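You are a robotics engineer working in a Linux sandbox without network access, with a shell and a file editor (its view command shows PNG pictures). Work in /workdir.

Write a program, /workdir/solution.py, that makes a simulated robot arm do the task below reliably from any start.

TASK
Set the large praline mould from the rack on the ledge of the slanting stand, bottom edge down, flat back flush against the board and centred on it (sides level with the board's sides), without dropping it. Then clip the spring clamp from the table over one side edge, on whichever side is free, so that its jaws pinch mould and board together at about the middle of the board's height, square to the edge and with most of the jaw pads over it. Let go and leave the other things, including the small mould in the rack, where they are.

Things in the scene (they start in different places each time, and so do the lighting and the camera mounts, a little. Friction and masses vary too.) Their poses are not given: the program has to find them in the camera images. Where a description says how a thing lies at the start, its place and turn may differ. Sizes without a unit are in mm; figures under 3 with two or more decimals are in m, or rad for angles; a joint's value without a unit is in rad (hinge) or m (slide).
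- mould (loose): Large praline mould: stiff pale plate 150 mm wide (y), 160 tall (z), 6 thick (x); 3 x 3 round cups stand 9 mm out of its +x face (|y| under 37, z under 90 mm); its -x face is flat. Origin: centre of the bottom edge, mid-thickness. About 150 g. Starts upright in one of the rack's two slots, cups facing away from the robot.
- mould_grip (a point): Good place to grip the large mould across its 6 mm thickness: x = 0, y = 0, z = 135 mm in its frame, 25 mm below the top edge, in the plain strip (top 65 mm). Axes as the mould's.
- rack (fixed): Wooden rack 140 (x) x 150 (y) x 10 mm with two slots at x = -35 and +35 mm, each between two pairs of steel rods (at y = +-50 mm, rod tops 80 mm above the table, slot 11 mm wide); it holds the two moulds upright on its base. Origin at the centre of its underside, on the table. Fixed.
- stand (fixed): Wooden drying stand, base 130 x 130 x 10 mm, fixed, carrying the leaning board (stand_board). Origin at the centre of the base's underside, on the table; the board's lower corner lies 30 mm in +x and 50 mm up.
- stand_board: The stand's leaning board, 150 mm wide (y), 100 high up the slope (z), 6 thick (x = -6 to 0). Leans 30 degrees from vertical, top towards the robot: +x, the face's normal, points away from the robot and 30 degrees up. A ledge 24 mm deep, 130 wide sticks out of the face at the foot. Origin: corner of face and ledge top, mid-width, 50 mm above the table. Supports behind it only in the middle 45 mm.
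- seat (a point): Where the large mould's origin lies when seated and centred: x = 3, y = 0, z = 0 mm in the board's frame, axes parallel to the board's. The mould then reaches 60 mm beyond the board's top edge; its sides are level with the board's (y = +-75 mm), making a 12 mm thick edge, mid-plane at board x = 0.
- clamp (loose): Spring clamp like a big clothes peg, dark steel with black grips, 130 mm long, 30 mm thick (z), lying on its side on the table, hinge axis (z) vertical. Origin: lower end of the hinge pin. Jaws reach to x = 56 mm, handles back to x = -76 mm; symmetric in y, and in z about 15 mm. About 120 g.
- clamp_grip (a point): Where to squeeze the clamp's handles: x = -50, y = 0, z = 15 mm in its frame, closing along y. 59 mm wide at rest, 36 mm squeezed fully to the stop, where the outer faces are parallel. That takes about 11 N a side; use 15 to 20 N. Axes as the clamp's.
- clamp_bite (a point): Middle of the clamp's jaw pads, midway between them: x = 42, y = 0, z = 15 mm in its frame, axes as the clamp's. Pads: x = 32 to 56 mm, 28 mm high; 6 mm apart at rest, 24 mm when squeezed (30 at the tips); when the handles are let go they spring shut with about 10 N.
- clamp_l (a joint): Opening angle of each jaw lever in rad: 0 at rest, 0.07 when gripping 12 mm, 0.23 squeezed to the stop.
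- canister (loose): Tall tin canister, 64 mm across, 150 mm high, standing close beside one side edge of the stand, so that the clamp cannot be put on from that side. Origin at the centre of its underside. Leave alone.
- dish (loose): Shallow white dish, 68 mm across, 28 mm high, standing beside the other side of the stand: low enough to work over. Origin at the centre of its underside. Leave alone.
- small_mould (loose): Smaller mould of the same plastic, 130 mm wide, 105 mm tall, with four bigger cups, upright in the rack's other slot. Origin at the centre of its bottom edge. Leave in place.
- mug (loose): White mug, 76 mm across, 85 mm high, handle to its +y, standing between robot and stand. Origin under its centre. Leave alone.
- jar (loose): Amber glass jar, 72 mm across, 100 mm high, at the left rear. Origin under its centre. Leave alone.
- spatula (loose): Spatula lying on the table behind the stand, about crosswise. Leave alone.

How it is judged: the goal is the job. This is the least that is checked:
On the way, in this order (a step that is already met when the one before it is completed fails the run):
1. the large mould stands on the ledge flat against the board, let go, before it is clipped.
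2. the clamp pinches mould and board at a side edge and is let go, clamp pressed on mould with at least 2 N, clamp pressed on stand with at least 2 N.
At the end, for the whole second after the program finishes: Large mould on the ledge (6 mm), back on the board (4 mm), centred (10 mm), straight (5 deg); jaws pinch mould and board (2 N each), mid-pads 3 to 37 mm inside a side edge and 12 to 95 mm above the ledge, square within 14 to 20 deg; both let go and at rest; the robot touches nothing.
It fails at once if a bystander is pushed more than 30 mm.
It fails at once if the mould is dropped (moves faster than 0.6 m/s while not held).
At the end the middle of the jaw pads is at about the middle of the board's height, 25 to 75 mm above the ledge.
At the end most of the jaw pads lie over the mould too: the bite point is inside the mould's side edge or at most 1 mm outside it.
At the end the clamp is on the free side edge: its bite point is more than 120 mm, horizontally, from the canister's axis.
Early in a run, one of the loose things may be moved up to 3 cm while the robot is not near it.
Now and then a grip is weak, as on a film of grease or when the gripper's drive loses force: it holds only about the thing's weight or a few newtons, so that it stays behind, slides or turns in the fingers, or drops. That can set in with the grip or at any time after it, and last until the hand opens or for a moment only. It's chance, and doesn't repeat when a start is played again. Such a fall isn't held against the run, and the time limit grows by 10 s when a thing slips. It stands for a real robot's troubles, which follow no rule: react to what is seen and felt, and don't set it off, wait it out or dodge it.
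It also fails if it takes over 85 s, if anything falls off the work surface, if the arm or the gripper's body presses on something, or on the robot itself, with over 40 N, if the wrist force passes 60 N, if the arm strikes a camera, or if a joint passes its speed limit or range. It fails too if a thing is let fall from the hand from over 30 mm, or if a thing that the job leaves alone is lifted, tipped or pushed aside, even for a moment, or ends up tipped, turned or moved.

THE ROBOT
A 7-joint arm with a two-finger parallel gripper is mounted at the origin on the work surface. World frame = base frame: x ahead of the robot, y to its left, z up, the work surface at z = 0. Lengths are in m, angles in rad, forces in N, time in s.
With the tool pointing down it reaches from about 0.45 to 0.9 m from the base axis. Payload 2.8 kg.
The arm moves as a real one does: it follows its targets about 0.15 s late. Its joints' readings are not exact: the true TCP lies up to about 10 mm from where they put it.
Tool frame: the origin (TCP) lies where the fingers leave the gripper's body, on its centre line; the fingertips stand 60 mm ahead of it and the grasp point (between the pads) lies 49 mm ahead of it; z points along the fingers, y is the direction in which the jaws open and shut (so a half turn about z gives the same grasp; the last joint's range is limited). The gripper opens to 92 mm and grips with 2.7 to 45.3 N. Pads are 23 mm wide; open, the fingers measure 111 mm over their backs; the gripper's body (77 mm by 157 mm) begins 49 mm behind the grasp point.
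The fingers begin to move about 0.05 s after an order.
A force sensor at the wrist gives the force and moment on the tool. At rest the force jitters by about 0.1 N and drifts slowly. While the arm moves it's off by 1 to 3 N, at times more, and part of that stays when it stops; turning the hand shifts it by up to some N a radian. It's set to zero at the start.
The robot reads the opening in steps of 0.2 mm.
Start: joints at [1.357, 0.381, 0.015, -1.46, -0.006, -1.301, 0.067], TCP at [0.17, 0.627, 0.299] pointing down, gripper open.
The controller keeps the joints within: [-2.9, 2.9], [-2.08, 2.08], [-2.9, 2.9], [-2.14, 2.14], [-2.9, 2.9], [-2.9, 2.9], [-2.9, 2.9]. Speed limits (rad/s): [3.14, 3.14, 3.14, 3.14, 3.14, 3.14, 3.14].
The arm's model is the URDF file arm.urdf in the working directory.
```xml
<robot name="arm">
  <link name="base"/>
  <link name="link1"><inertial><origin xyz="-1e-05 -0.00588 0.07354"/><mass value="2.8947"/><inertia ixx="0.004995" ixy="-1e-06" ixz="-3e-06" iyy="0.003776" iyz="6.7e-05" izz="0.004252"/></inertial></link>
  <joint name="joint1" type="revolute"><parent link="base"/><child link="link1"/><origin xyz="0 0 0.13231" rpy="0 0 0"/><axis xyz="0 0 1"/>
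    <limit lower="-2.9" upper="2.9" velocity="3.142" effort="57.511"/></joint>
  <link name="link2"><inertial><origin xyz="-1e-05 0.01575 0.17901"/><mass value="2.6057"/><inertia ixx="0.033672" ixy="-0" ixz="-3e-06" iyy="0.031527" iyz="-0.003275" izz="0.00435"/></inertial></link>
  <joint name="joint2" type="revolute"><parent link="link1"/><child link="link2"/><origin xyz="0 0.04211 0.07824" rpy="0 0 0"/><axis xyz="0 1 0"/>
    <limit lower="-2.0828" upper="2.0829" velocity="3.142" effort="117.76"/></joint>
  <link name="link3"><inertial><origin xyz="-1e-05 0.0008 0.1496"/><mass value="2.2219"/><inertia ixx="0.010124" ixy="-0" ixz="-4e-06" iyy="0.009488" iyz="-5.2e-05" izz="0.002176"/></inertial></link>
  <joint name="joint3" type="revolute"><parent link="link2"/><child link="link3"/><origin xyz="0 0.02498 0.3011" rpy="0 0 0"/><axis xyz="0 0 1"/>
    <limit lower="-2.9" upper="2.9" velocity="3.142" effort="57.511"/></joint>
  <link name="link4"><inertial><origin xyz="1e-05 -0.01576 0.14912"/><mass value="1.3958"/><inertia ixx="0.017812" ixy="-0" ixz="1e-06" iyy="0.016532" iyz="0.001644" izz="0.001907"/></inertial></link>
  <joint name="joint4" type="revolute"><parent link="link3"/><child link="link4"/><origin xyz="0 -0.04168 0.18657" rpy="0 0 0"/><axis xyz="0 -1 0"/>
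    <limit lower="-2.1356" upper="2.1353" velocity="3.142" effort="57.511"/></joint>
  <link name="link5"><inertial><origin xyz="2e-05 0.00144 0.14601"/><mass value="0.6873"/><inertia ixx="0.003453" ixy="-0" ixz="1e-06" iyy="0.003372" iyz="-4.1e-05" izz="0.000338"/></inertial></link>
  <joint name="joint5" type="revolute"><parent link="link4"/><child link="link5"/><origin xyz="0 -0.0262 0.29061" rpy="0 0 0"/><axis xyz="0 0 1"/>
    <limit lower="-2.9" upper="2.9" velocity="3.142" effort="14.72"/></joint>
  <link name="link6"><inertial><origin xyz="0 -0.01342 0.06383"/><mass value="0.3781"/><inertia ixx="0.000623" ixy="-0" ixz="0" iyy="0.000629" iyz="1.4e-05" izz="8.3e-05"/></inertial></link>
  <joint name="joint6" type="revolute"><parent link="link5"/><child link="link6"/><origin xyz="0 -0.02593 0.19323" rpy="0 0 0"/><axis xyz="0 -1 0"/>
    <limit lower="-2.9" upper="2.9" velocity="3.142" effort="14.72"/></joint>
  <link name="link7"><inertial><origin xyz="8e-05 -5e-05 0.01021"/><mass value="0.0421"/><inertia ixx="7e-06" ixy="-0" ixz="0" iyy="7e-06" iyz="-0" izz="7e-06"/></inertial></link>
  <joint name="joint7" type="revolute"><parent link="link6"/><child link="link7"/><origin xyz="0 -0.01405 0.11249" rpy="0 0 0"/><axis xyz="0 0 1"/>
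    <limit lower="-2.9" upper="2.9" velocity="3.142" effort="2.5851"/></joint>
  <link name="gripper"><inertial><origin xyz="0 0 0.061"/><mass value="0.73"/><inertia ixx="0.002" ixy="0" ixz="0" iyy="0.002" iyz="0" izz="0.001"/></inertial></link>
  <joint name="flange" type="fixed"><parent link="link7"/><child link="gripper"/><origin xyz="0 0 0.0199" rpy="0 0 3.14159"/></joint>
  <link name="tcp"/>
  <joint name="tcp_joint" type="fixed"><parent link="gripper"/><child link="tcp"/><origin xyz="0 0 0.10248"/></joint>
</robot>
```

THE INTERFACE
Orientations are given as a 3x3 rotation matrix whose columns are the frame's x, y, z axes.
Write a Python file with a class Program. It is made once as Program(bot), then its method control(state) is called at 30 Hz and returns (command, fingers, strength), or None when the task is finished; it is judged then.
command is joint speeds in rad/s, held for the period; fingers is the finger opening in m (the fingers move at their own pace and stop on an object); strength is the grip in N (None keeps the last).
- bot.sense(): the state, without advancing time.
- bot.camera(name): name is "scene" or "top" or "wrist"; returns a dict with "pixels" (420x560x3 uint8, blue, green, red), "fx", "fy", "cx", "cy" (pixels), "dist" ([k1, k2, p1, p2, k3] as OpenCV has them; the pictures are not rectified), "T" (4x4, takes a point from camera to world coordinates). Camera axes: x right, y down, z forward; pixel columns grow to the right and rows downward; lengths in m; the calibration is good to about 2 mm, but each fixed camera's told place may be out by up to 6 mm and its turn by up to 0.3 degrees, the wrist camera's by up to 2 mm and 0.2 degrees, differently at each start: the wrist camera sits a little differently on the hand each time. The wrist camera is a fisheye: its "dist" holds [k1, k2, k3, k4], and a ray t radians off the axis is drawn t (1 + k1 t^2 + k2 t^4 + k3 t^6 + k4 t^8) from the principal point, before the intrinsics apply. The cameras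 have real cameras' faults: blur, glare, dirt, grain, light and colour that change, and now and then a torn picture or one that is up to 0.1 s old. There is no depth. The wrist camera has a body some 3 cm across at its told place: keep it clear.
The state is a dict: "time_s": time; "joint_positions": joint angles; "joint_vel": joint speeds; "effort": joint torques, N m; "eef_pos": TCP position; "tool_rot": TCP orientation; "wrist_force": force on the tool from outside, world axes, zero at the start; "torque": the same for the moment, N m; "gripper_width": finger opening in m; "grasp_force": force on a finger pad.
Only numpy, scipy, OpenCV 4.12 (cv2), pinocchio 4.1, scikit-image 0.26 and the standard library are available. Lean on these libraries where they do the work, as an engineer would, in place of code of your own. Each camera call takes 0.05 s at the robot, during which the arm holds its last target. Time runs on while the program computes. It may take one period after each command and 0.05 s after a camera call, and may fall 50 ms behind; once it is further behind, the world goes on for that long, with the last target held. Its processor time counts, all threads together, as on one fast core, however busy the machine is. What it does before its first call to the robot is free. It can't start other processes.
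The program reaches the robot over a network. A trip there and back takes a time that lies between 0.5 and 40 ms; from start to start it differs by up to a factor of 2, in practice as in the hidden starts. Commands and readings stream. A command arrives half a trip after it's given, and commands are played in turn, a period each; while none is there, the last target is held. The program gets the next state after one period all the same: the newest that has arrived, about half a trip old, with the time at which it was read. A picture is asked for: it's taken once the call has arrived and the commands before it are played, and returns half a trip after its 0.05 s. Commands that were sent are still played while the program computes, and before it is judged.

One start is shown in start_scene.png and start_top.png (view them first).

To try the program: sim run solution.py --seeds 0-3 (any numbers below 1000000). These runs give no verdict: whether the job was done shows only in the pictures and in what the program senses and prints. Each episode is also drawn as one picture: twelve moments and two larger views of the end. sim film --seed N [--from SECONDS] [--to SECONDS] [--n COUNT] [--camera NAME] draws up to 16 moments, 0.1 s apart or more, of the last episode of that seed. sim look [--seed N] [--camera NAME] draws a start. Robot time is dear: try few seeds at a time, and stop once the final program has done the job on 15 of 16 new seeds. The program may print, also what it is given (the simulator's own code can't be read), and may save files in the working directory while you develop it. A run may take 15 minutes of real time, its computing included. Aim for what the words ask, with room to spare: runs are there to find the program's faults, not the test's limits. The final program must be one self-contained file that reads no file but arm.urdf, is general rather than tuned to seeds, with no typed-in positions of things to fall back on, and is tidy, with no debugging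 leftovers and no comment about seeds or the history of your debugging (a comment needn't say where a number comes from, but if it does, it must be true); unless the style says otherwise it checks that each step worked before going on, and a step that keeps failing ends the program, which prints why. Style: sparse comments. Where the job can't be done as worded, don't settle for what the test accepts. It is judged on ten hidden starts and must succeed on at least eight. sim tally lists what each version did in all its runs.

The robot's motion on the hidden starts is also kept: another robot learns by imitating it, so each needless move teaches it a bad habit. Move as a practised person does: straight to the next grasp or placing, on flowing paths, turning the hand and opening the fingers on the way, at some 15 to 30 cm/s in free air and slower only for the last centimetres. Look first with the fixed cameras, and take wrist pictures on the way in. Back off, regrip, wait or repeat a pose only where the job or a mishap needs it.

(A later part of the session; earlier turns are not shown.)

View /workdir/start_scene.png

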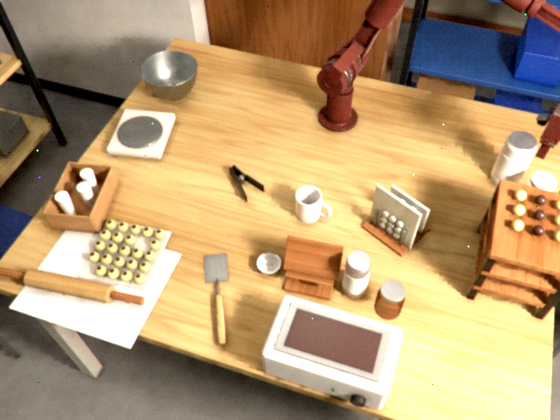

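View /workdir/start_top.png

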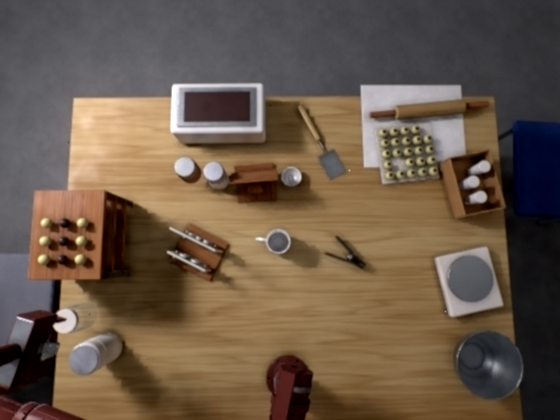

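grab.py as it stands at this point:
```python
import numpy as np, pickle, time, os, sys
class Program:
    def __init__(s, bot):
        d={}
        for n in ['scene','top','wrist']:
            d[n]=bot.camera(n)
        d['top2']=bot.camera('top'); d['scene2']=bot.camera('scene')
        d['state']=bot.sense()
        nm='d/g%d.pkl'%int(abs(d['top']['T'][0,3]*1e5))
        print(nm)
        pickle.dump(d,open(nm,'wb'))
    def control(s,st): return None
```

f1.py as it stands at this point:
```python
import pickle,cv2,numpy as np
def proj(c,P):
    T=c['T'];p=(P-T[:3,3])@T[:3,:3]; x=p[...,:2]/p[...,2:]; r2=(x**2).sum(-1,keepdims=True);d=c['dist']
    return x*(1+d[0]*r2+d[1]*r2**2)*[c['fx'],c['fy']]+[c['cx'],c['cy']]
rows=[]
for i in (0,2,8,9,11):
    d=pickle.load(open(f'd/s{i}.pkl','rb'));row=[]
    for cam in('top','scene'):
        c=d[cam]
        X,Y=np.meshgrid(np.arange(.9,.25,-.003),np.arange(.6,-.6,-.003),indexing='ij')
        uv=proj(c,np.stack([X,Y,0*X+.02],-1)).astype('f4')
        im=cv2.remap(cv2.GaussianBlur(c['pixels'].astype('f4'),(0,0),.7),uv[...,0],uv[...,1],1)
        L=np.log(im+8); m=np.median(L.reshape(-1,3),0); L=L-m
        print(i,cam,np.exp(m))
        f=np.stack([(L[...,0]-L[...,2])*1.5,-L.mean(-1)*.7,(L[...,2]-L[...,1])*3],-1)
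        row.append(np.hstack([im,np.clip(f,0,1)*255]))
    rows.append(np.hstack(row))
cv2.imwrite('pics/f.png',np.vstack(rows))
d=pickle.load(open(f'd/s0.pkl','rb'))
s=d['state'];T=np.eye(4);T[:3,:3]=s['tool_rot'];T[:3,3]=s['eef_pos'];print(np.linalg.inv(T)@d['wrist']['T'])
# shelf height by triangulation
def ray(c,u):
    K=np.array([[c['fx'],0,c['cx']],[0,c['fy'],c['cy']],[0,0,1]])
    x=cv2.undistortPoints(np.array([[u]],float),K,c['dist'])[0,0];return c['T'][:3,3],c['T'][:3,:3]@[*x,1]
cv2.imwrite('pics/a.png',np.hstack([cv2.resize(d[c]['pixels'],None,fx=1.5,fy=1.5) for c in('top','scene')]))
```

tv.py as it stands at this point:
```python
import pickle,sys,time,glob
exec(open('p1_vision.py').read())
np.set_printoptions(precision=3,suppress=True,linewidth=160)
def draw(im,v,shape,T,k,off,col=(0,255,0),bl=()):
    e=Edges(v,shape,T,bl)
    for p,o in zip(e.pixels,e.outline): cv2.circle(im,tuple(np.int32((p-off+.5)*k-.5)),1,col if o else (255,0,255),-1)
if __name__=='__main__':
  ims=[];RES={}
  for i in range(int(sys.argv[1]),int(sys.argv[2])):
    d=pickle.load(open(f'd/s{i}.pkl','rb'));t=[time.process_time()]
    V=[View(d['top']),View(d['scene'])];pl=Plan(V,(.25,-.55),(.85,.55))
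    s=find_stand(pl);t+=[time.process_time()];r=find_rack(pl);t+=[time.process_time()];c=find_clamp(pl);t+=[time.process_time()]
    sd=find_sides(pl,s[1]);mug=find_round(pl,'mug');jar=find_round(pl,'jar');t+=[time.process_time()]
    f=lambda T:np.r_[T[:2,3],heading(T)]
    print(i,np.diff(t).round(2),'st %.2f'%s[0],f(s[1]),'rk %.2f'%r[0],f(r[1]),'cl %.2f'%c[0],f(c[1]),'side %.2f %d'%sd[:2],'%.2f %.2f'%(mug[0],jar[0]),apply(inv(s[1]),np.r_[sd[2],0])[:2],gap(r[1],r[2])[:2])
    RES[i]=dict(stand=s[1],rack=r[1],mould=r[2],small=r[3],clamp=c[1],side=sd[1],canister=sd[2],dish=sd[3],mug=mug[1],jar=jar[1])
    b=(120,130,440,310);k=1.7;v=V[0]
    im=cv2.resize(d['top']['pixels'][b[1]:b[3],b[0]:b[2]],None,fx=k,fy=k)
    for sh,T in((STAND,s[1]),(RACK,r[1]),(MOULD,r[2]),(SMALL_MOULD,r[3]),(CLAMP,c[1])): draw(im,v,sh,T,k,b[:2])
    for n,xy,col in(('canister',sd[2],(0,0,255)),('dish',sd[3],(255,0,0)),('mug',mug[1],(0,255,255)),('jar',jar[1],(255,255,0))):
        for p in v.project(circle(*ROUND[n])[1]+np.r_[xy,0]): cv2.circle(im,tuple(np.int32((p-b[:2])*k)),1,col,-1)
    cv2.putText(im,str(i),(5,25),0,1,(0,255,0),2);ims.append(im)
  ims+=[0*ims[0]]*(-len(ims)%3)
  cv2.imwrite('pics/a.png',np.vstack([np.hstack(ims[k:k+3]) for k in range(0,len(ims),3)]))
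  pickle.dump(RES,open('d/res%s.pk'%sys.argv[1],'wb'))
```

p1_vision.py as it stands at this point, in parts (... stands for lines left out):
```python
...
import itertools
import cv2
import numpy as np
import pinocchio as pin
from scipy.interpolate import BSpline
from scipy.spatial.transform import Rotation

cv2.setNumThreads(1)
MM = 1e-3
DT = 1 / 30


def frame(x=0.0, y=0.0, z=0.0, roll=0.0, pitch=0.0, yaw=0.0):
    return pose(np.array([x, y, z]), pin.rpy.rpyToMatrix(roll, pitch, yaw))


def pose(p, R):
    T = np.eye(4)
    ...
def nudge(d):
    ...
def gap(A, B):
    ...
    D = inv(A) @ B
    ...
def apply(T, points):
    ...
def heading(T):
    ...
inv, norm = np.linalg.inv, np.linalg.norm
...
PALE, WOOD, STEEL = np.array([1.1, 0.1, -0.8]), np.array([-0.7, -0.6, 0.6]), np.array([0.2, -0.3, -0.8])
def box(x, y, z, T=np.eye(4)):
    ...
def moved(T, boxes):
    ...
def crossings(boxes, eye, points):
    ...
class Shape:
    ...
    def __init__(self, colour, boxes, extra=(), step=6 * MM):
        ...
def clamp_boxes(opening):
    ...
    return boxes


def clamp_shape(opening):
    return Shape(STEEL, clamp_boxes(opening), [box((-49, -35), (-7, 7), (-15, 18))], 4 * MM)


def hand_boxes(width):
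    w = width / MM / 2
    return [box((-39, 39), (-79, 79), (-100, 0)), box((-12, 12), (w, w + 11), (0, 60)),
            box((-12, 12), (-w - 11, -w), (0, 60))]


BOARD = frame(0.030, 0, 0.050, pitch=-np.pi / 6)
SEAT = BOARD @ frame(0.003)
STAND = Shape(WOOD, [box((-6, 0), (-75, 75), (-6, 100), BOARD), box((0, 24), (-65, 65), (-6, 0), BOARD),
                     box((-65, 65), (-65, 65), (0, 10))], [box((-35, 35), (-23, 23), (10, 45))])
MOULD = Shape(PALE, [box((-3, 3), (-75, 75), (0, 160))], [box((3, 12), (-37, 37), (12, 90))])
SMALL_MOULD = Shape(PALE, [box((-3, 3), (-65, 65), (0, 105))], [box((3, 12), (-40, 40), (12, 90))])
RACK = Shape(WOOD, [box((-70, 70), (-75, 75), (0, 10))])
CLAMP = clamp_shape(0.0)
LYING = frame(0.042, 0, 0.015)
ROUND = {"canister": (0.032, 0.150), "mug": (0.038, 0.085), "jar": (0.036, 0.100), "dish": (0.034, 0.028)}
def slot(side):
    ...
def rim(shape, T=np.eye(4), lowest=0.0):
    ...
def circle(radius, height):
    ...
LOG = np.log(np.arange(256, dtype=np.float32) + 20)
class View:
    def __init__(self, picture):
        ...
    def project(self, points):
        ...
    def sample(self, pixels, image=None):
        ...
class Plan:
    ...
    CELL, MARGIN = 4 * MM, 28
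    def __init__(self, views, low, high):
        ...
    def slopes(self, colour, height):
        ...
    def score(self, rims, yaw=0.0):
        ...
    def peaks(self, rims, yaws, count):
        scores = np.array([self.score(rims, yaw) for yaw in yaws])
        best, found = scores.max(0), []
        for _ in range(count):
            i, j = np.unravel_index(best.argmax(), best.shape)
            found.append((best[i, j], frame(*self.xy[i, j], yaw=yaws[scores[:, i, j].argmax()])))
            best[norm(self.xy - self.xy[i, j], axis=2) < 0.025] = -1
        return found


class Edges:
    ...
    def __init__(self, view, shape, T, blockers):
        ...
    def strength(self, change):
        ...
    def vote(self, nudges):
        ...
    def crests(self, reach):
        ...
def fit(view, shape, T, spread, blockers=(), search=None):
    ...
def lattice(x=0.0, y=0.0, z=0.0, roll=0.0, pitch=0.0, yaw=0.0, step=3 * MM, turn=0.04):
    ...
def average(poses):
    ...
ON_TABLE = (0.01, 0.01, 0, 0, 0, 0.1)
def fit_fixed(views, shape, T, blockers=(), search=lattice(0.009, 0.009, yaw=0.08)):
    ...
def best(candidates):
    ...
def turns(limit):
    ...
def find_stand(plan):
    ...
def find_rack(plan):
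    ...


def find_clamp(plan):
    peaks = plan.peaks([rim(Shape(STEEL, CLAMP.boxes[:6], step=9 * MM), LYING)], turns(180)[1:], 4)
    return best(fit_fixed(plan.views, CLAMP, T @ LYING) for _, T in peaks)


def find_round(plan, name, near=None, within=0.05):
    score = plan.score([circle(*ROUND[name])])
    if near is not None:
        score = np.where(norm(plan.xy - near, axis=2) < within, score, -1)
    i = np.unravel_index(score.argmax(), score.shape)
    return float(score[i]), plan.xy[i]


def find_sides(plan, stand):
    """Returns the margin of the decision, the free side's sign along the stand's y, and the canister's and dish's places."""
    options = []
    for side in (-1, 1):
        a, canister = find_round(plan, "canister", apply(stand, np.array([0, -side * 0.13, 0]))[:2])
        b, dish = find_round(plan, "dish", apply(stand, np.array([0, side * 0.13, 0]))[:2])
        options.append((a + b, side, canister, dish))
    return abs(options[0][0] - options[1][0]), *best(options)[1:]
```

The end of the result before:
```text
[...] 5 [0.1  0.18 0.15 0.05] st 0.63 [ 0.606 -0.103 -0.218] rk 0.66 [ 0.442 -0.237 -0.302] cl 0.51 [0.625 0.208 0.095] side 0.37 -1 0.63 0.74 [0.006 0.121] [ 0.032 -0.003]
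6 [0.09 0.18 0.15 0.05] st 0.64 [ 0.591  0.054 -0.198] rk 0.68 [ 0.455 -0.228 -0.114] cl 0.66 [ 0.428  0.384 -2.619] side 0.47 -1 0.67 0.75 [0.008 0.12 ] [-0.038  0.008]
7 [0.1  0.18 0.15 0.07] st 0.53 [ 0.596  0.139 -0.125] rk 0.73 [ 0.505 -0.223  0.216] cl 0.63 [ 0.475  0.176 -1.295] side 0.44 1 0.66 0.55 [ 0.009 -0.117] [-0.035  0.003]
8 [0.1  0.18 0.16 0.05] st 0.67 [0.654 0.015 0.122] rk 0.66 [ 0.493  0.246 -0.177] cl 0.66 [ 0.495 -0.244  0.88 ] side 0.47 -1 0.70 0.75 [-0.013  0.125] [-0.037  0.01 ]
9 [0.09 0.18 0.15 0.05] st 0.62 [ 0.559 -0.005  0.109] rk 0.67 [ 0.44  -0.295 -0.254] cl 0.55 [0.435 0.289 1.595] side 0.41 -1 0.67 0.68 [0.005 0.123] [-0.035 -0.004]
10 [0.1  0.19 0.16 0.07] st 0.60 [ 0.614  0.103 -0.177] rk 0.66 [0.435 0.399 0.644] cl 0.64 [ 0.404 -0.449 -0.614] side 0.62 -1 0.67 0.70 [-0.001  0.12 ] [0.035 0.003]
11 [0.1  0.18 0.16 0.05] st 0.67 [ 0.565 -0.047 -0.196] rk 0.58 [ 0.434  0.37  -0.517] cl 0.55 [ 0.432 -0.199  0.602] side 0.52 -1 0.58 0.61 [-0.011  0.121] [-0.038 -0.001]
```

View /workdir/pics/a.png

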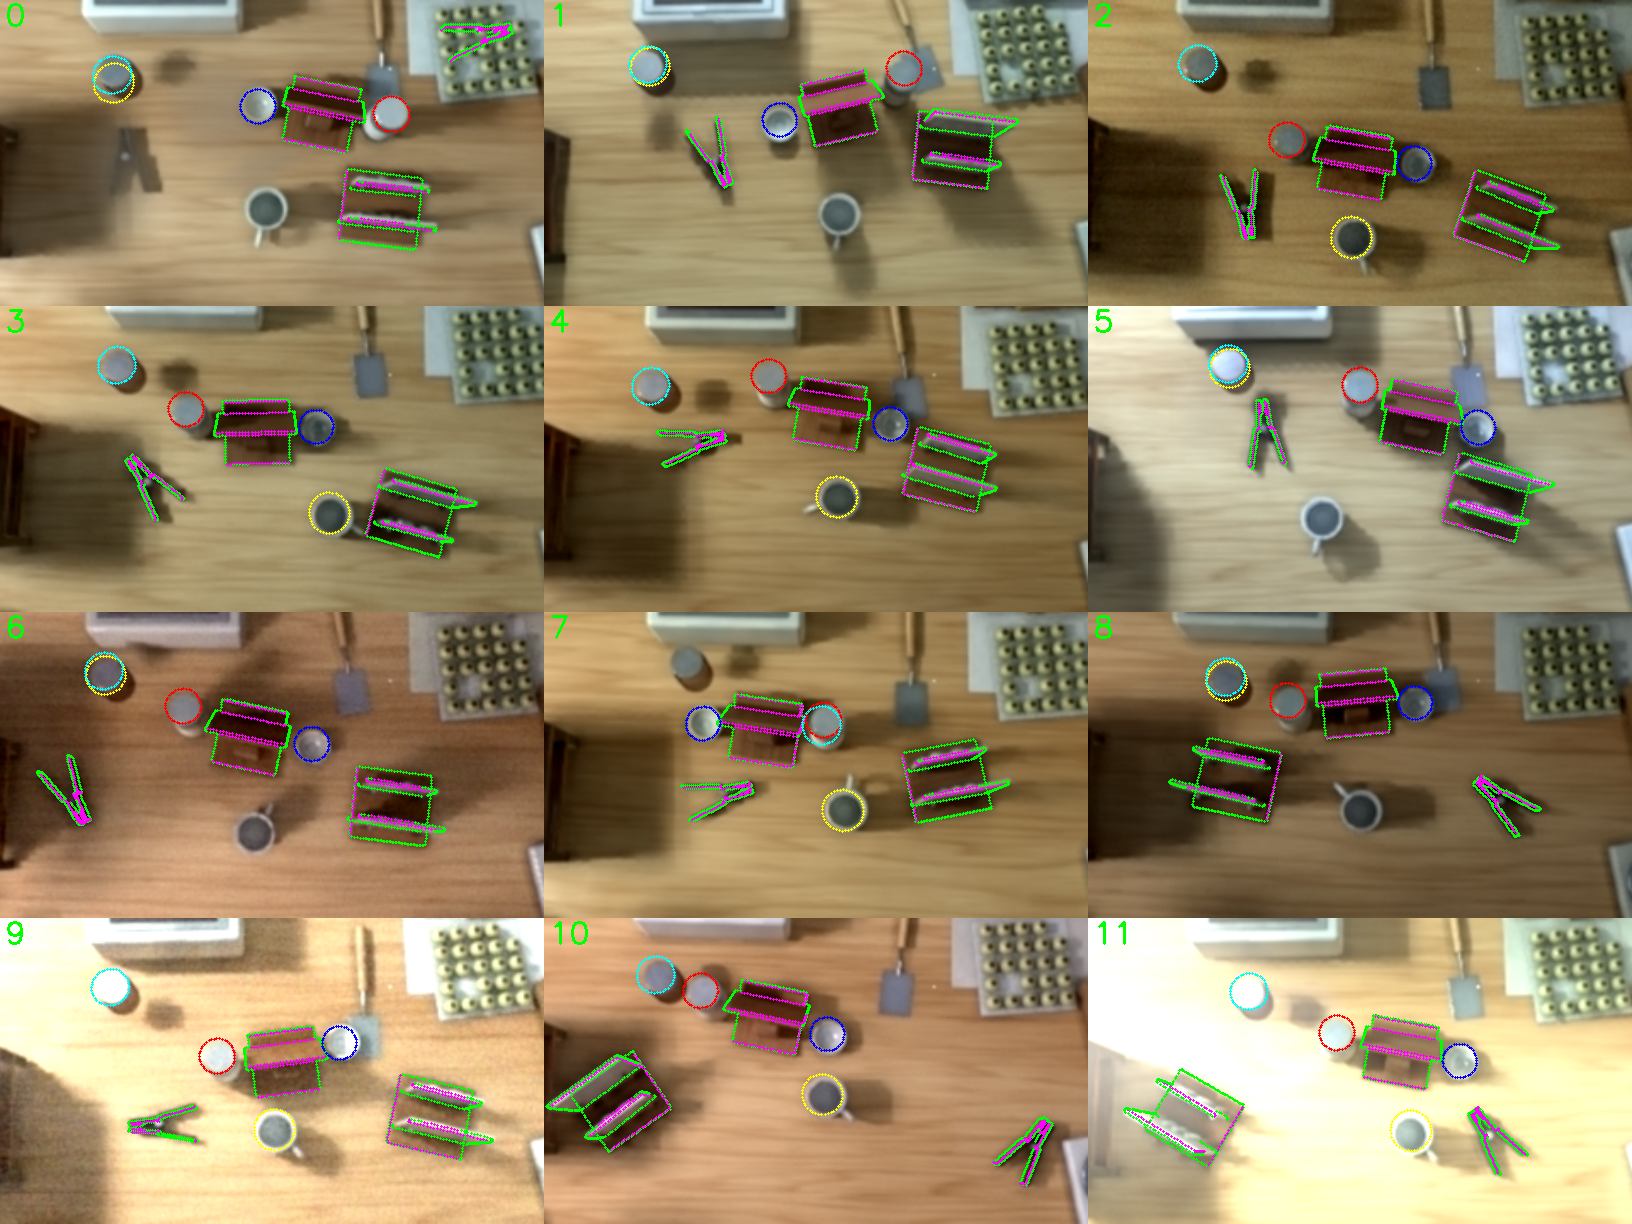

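```bash
cd /workdir; export OMP_NUM_THREADS=1 OPENBLAS_NUM_THREADS=1
sim run grab.py --seeds 12-41 > g.txt; python3 - <<'E'
import re,os
t=open('g.txt').read()
for s,f in re.findall(r'seed (\d+): ran.*?(d/g\d+\.pkl)',t,re.S):
    if os.path.exists(f): os.rename(f,f'd/s{s}.pkl')
    else: print('missing',s)
E
cat > tw.py <<'E'
from tv import *
P,L=pickle.load(open('d/ex1.pkl','rb'));R=pickle.load(open('d/res0.pk','rb'))[0]
R['clamp']=frame(.528,.295,yaw=.1)@LYING
ims=[]
SP=(.01,.01,.01,.01,.01,.1)
for name,sh,idx in(('clamp',CLAMP,(1,2,3,4,5,6)),('stand',STAND,(7,8,9,10,11,12,14,15)),('mould',MOULD,(7,8,14,15))):
  for i in idx:
    c,a,b=P[i];t=time.process_time();v=View(c);bl=moved(v.T@inv(pose([.0847,.0071,-.0828],np.array([[0,-.9476,-.3194],[1,0,0],[0,-.3194,.9476]]))),hand_boxes(.092))
    T,s=fit(v,sh,R[name],SP,bl,lattice(.015,.015,yaw=.08));t=time.process_time()-t
    print(name,i,'%.3f %.2f'%(t,s),gap(R[name],T)*1e3)
    u=v.project(apply(T,sh.points).mean(0)).astype(int);o=np.clip(u-80,0,[400,260]);k=2.5
    im=cv2.resize(c['pixels'][o[1]:o[1]+160,o[0]:o[0]+160],None,fx=k,fy=k);draw(im,v,sh,T,k,o,bl=bl);ims.append(im)
ims+=[0*ims[0]]*(-len(ims)%4)
cv2.imwrite('pics/a.png',np.vstack([np.hstack(ims[k:k+4]) for k in range(0,len(ims),4)]))
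E
python3 tw.py
```

View /workdir/pics/a.png

```text
clamp 1 0.018 0.59 [-7.703 -9.41   1.834 -1.728  0.157 -4.23 ]
clamp 2 0.016 0.59 [-7.65  -9.516  1.787 -1.297  0.571 -4.584]
clamp 3 0.014 0.65 [-7.541 -9.128  2.743  0.707 -1.669 -1.12 ]
clamp 4 0.015 0.58 [-7.404 -9.108  6.748  3.583 -1.794 -3.682]
clamp 5 0.013 0.49 [-7.87  -9.055  8.515  3.245 -3.875 -4.303]
clamp 6 0.013 0.47 [ -5.465 -12.266   3.842  -1.611  -1.366 -19.83 ]
stand 7 0.011 0.49 [ 1.312 11.126 15.143  0.702  0.776 35.779]
stand 8 0.013 0.51 [ 1.197  5.273 11.067 -0.179 -1.657 14.212]
stand 9 0.013 0.54 [ 1.423  5.007 10.466 -1.874 -1.937 13.172]
stand 10 0.013 0.55 [ 2.243  5.72   9.411  1.28  -1.581 15.064]
stand 11 0.012 0.53 [ 3.497  3.42   7.705 -5.473 -3.111 15.794]
stand 12 0.010 0.59 [ 3.681  7.961  5.847 -0.787 -9.187 17.59 ]
stand 14 0.011 0.55 [ 0.282  4.099  9.387  1.649 -2.498 25.526]
stand 15 0.012 0.60 [ 2.163  4.917  6.61  -8.056 -2.326 14.825]
mould 7 0.005 0.88 [  3.358  -2.069  -0.118  -0.062  -0.126 -37.678]
mould 8 0.004 0.94 [  3.644  -3.964   0.457  -0.193  -0.568 -29.368]
mould 14 0.005 0.67 [ 7.195  1.305  4.39  -2.031 -2.256 28.588]
mould 15 0.004 0.64 [ 5.325  1.128 -0.655 -3.106  2.217  8.619]
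```

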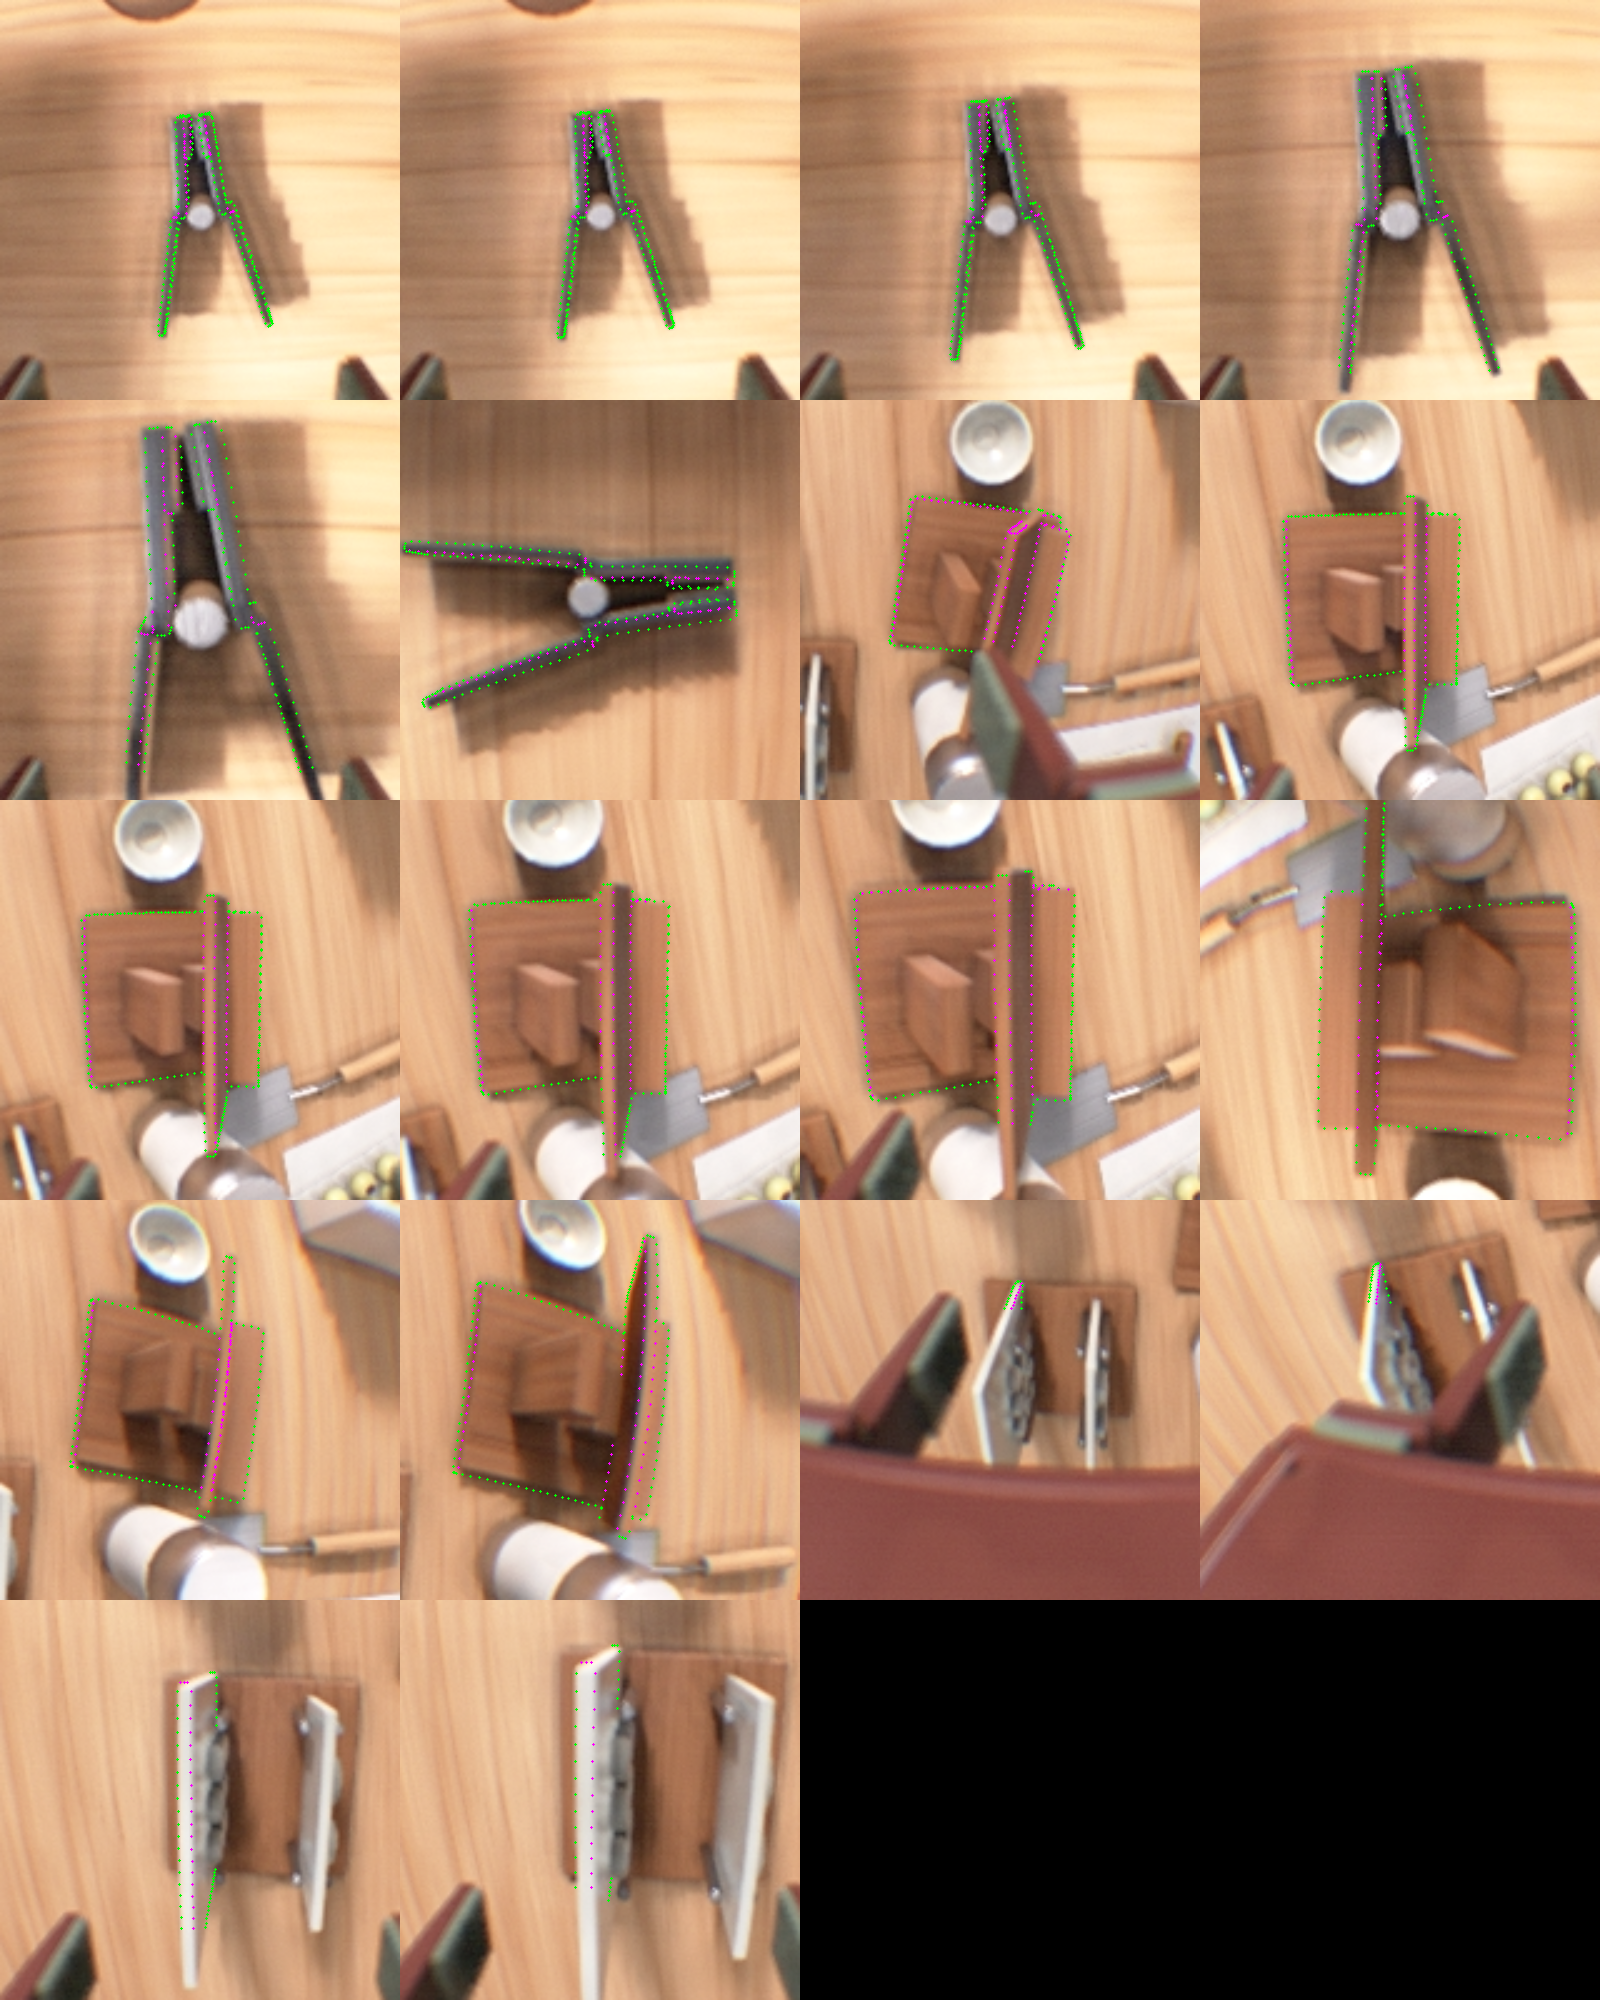

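```bash
cd /workdir; export OMP_NUM_THREADS=1 OPENBLAS_NUM_THREADS=1; ls d | wc -l
python3 - <<'E'
s=open('p1_vision.py').read()
s=s.replace('''def hand_boxes(width):
    w = width / MM / 2
    return [box((-39, 39), (-79, 79), (-100, 0)), box((-12, 12), (w, w + 11), (0, 60)),
            box((-12, 12), (-w - 11, -w), (0, 60))]
''','''def finger_boxes(width):
    w = width / MM / 2
    return [box((-12, 12), (s * w, s * (w + 10)), (0, 60)) for s in (1, -1)]


def hand_in_view(width):
    return finger_boxes(width) + [box((-39, 39), (-79, 79), (-100, -42)), box((-10, 10), (-79, 79), (-42, 0))]
''')
s=s.replace('''    return best(fit_fixed(plan.views, CLAMP, T @ LYING) for _, T in peaks)
''','''    fits = [(score, *fit_fixed(plan.views, CLAMP, T @ LYING)) for score, T in peaks]
    return best(((a + b) / 2, T) for a, b, T in fits)
''')
s=s.replace('''def find_round(plan, name, near=None, within=0.05):
    score = plan.score([circle(*ROUND[name])])
    if near is not None:
        score = np.where(norm(plan.xy - near, axis=2) < within, score, -1)
''','''def find_round(plan, name, allowed):
    score = np.where(allowed, plan.score([circle(*ROUND[name])]), -1)
''')
s=s[:s.index('def find_sides')]+'''def find_bystanders(plan, stand):
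    """Returns how clear the choice of the free side is, its sign along the stand's y, and the round things' places."""
    x, y = np.moveaxis((plan.xy - stand[:2, 3]) @ stand[:2, :2], 2, 0)
    options = []
    for side in (-1, 1):
        a, canister = find_round(plan, "canister", np.hypot(x, y + side * 0.13) < 0.05)
        b, dish = find_round(plan, "dish", np.hypot(x, y - side * 0.13) < 0.05)
        options.append((a + b, side, {"canister": canister, "dish": dish}))
    _, side, places = best(options)
    rest = np.all([norm(plan.xy - p, axis=2) > 0.06 for p in places.values()], axis=0)
    places["mug"] = find_round(plan, "mug", rest & (x < -0.08) & (np.abs(plan.xy[..., 1]) < 0.3))[1]
    rest &= norm(plan.xy - places["mug"], axis=2) > 0.06
    places["jar"] = find_round(plan, "jar", rest & (plan.xy[..., 1] > 0))[1]
    return abs(options[0][0] - options[1][0]), side, places

'''
s=s.replace('''        best, found = scores.max(0), []
''','''        best, found = np.where(norm(self.xy, axis=2) < REACH, scores.max(0), -1), []
''').replace("DT = 1 / 30\n","DT = 1 / 30\nREACH = 0.85\n")
open('p1_vision.py','w').write(s)
s=open('tv.py').read()
s=s.replace("sd=find_sides(pl,s[1]);mug=find_round(pl,'mug');jar=find_round(pl,'jar');","sd=find_bystanders(pl,s[1]);pp=sd[2];sd=(*sd[:2],pp['canister'],pp['dish']);mug=(0,pp['mug']);jar=(0,pp['jar']);")
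s=s.replace("np.diff(t).round(2),","").replace(",'%.2f %.2f'%(mug[0],jar[0])","").replace("k=1.7","k=1.0").replace("%3)","%6)").replace("ims[k:k+3]) for k in range(0,len(ims),3)","ims[k:k+6]) for k in range(0,len(ims),6)")
s=s.replace("zip(e.pixels,e.outline): cv2.circle(im,tuple(np.int32((p-off+.5)*k-.5)),1,","zip(e.pixels,e.outline): cv2.circle(im,tuple(np.int32((p-off+.5)*k-.5)),int(k>1.5),").replace("*k)),1,col","*k)),0,col")
s=s.replace("    d=pickle.load(open(f'd/s{i}","    if not glob.glob(f'd/s{i}.pkl'): continue\n    d=pickle.load(open(f'd/s{i}")
open('tv.py','w').write(s)
E
python3 tv.py 0 42
```

View /workdir/pics/a.png

```text
44
0 st 0.59 [ 0.61  -0.086 -0.21 ] rk 0.64 [ 0.421 -0.201 -0.136] cl 0.31 [ 0.711 -0.469 -2.054] side 0.48 1 [-0.003 -0.119] [-0.033  0.004]
1 st 0.57 [ 0.62  -0.021  0.213] rk 0.68 [ 0.531 -0.249 -0.146] cl 0.43 [ 0.481  0.21  -2.75 ] side 0.48 1 [ 0.016 -0.123] [ 0.039 -0.005]
2 st 0.58 [ 0.516  0.021 -0.157] rk 0.68 [ 0.414 -0.272 -0.336] cl 0.38 [ 0.377  0.23  -2.95 ] side 0.34 -1 [0.002 0.126] [-0.035 -0.004]
3 st 0.63 [0.566 0.069 0.047] rk 0.71 [ 0.409 -0.243 -0.262] cl 0.44 [0.493 0.313 0.696] side 0.48 -1 [0.022 0.124] [0.033 0.001]
4 st 0.55 [ 0.627  0.005 -0.159] rk 0.66 [ 0.515 -0.232 -0.233] cl 0.48 [ 0.573  0.232 -1.36 ] side 0.55 -1 [0.021 0.118] [-0.036  0.009]
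5 st 0.63 [ 0.606 -0.103 -0.218] rk 0.66 [ 0.442 -0.237 -0.302] cl 0.38 [0.625 0.208 0.095] side 0.37 -1 [0.006 0.121] [ 0.032 -0.003]
6 st 0.64 [ 0.591  0.054 -0.198] rk 0.68 [ 0.455 -0.228 -0.114] cl 0.48 [ 0.428  0.384 -2.619] side 0.47 -1 [0.008 0.12 ] [-0.038  0.008]
7 st 0.57 [ 0.604  0.136 -0.124] rk 0.73 [ 0.505 -0.223  0.216] cl 0.48 [ 0.475  0.176 -1.295] side 0.41 1 [ 0.    -0.115] [-0.035  0.003]
8 st 0.67 [0.654 0.015 0.122] rk 0.66 [ 0.493  0.246 -0.177] cl 0.47 [ 0.495 -0.244  0.88 ] side 0.47 -1 [-0.013  0.125] [-0.037  0.01 ]
9 st 0.62 [ 0.559 -0.005  0.109] rk 0.67 [ 0.44  -0.295 -0.254] cl 0.41 [0.435 0.289 1.595] side 0.41 -1 [0.005 0.123] [-0.035 -0.004]
10 st 0.60 [ 0.614  0.103 -0.177] rk 0.66 [0.435 0.399 0.644] cl 0.43 [ 0.404 -0.449 -0.614] side 0.62 -1 [-0.001  0.12 ] [0.035 0.003]
11 st 0.67 [ 0.565 -0.047 -0.196] rk 0.58 [ 0.434  0.37  -0.517] cl 0.40 [ 0.432 -0.199  0.602] side 0.52 -1 [-0.011  0.121] [-0.038 -0.001]
12 st 0.49 [ 0.604 -0.024 -0.105] rk 0.71 [ 0.417 -0.196 -0.158] cl 0.43 [0.478 0.381 0.883] side 0.45 -1 [0.029 0.125] [-0.036 -0.003]
13 st 0.66 [ 0.616 -0.01  -0.139] rk 0.70 [ 0.445 -0.346  0.164] cl 0.42 [ 0.468  0.19  -1.102] side 0.60 -1 [0.004 0.126] [0.034 0.001]
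14 st 0.61 [ 0.642  0.052 -0.007] rk 0.70 [ 0.531  0.281 -0.265] cl 0.44 [ 0.592 -0.293 -0.722] side 0.50 1 [-0.011 -0.118] [ 0.033 -0.015]
15 st 0.55 [ 0.621  0.01  -0.123] rk 0.66 [ 0.553  0.308 -0.231] cl 0.50 [ 0.396 -0.31   0.561] side 0.63 -1 [0.001 0.125] [-0.032  0.004]
16 st 0.55 [ 0.559 -0.077 -0.073] rk 0.69 [ 0.411 -0.253 -0.065] cl 0.26 [ 0.689 -0.351  2.818] side 0.13 -1 [-0.006  0.123] [-0.036  0.004]
17 st 0.60 [0.656 0.022 0.073] rk 0.72 [0.583 0.327 0.389] cl 0.43 [ 0.53  -0.284 -0.125] side 0.54 -1 [0.015 0.119] [0.037 0.003]
18 st 0.55 [ 0.589 -0.049 -0.186] rk 0.68 [ 0.405  0.2   -0.35 ] cl 0.43 [ 0.57  -0.311 -0.072] side 0.45 1 [-0.011 -0.113] [-0.037  0.009]
19 st 0.57 [ 0.521  0.061 -0.185] rk 0.69 [0.376 0.372 0.133] cl 0.45 [ 0.429 -0.316 -2.2  ] side 0.64 -1 [-0.014  0.125] [0.032 0.007]
20 st 0.56 [ 0.594  0.051 -0.138] rk 0.66 [ 0.486 -0.257 -0.04 ] cl 0.37 [0.537 0.408 0.992] side 0.72 -1 [0.015 0.126] [-0.037  0.005]
21 st 0.48 [ 0.658  0.046 -0.168] rk 0.66 [ 0.43   0.365 -0.527] cl 0.46 [ 0.519 -0.149  1.818] side 0.53 -1 [0.011 0.124] [0.032 0.008]
22 st 0.61 [ 0.666  0.078 -0.161] rk 0.60 [ 0.385  0.22  -0.254] cl 0.48 [ 0.48  -0.191  1.237] side 0.72 -1 [-0.012  0.123] [0.034 0.001]
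23 st 0.42 [ 0.59   0.06  -0.255] rk 0.63 [ 0.472 -0.401 -0.343] cl 0.44 [0.386 0.339 2.833] side 0.48 1 [-0.014 -0.105] [-0.037 -0.005]
24 st 0.56 [ 0.614 -0.064 -0.052] rk 0.72 [ 0.356 -0.278 -0.284] cl 0.29 [ 0.686 -0.369  1.816] side 0.43 -1 [0.006 0.118] [-0.037 -0.005]
25 st 0.62 [ 0.61   0.105 -0.026] rk 0.75 [0.419 0.315 0.197] cl 0.45 [ 0.564 -0.249  0.745] side 0.69 -1 [0.021 0.126] [-0.035  0.003]
26 st 0.52 [ 0.667 -0.023 -0.123] rk 0.69 [ 0.47  -0.35   0.195] cl 0.44 [ 0.385  0.187 -1.899] side 0.54 -1 [-0.001  0.13 ] [ 0.032 -0.003]
27 st 0.51 [ 0.613  0.021 -0.171] rk 0.68 [ 0.467  0.225 -0.158] cl 0.44 [ 0.458 -0.289  0.403] side 0.39 1 [ 0.006 -0.12 ] [-0.036  0.009]
28 st 0.57 [ 0.579  0.139 -0.228] rk 0.69 [ 0.47  -0.18   0.312] cl 0.42 [ 0.369  0.27  -2.499] side 0.33 1 [ 0.01  -0.118] [ 0.034 -0.   ]
29 st 0.57 [ 0.565 -0.075 -0.117] rk 0.66 [0.493 0.282 0.197] cl 0.44 [ 0.528 -0.324  1.214] side 0.48 -1 [0.023 0.121] [0.025 0.004]
30 st 0.48 [ 0.648 -0.069  0.054] rk 0.69 [ 0.468  0.303 -0.299] cl 0.45 [ 0.361 -0.385 -2.248] side 0.50 1 [-0.012 -0.117] [ 0.032 -0.008]
31 st 0.65 [ 0.599  0.037 -0.114] rk 0.63 [ 0.413  0.246 -0.458] cl 0.45 [ 0.461 -0.481 -1.516] side 0.67 -1 [-0.003  0.121] [-0.037  0.   ]
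32 st 0.60 [ 0.558 -0.109 -0.137] rk 0.62 [ 0.557  0.214 -0.724] cl 0.48 [ 0.418 -0.381 -2.671] side 0.44 -1 [0.011 0.122] [0.03  0.004]
33 st 0.59 [ 0.519  0.115 -0.183] rk 0.70 [ 0.493 -0.225  0.36 ] cl 0.38 [ 0.475  0.392 -2.909] side 0.36 1 [-0.016 -0.118] [-0.037 -0.002]
34 st 0.64 [0.545 0.019 0.135] rk 0.64 [ 0.498  0.32  -0.425] cl 0.45 [ 0.392 -0.332 -2.148] side 0.41 -1 [-0.007  0.121] [-0.038 -0.004]
35 st 0.52 [0.573 0.103 0.146] rk 0.65 [0.387 0.293 0.455] cl 0.44 [ 0.452 -0.201  2.483] side 0.39 -1 [-0.008  0.125] [-0.035 -0.011]
36 st 0.65 [ 0.598 -0.094 -0.038] rk 0.67 [ 0.453 -0.269  0.158] cl 0.39 [0.506 0.32  0.159] side 0.36 1 [-0.007 -0.116] [ 0.033 -0.002]
37 st 0.60 [0.642 0.022 0.088] rk 0.67 [ 0.48  -0.254  0.059] cl 0.42 [ 0.557  0.174 -0.69 ] side 0.38 -1 [0.003 0.124] [-0.037  0.003]
38 st 0.54 [ 0.528  0.033 -0.174] rk 0.72 [ 0.444 -0.301  0.09 ] cl 0.41 [0.383 0.465 1.916] side 0.42 1 [-0.014 -0.119] [ 0.032 -0.002]
39 st 0.40 [ 0.626  0.062 -0.175] rk 0.68 [0.478 0.298 0.486] cl 0.49 [ 0.396 -0.432 -2.663] side 0.50 -1 [0.011 0.12 ] [-0.034  0.011]
40 st 0.55 [ 0.654  0.039 -0.229] rk 0.69 [ 0.515  0.247 -0.61 ] cl 0.45 [ 0.412 -0.313 -3.053] side 0.37 1 [ 0.001 -0.124] [0.031 0.001]
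41 st 0.62 [ 0.554 -0.066 -0.108] rk 0.65 [0.427 0.221 0.251] cl 0.41 [ 0.436 -0.136  1.445] side 0.42 -1 [-0.005  0.121] [-0.035  0.004]
```

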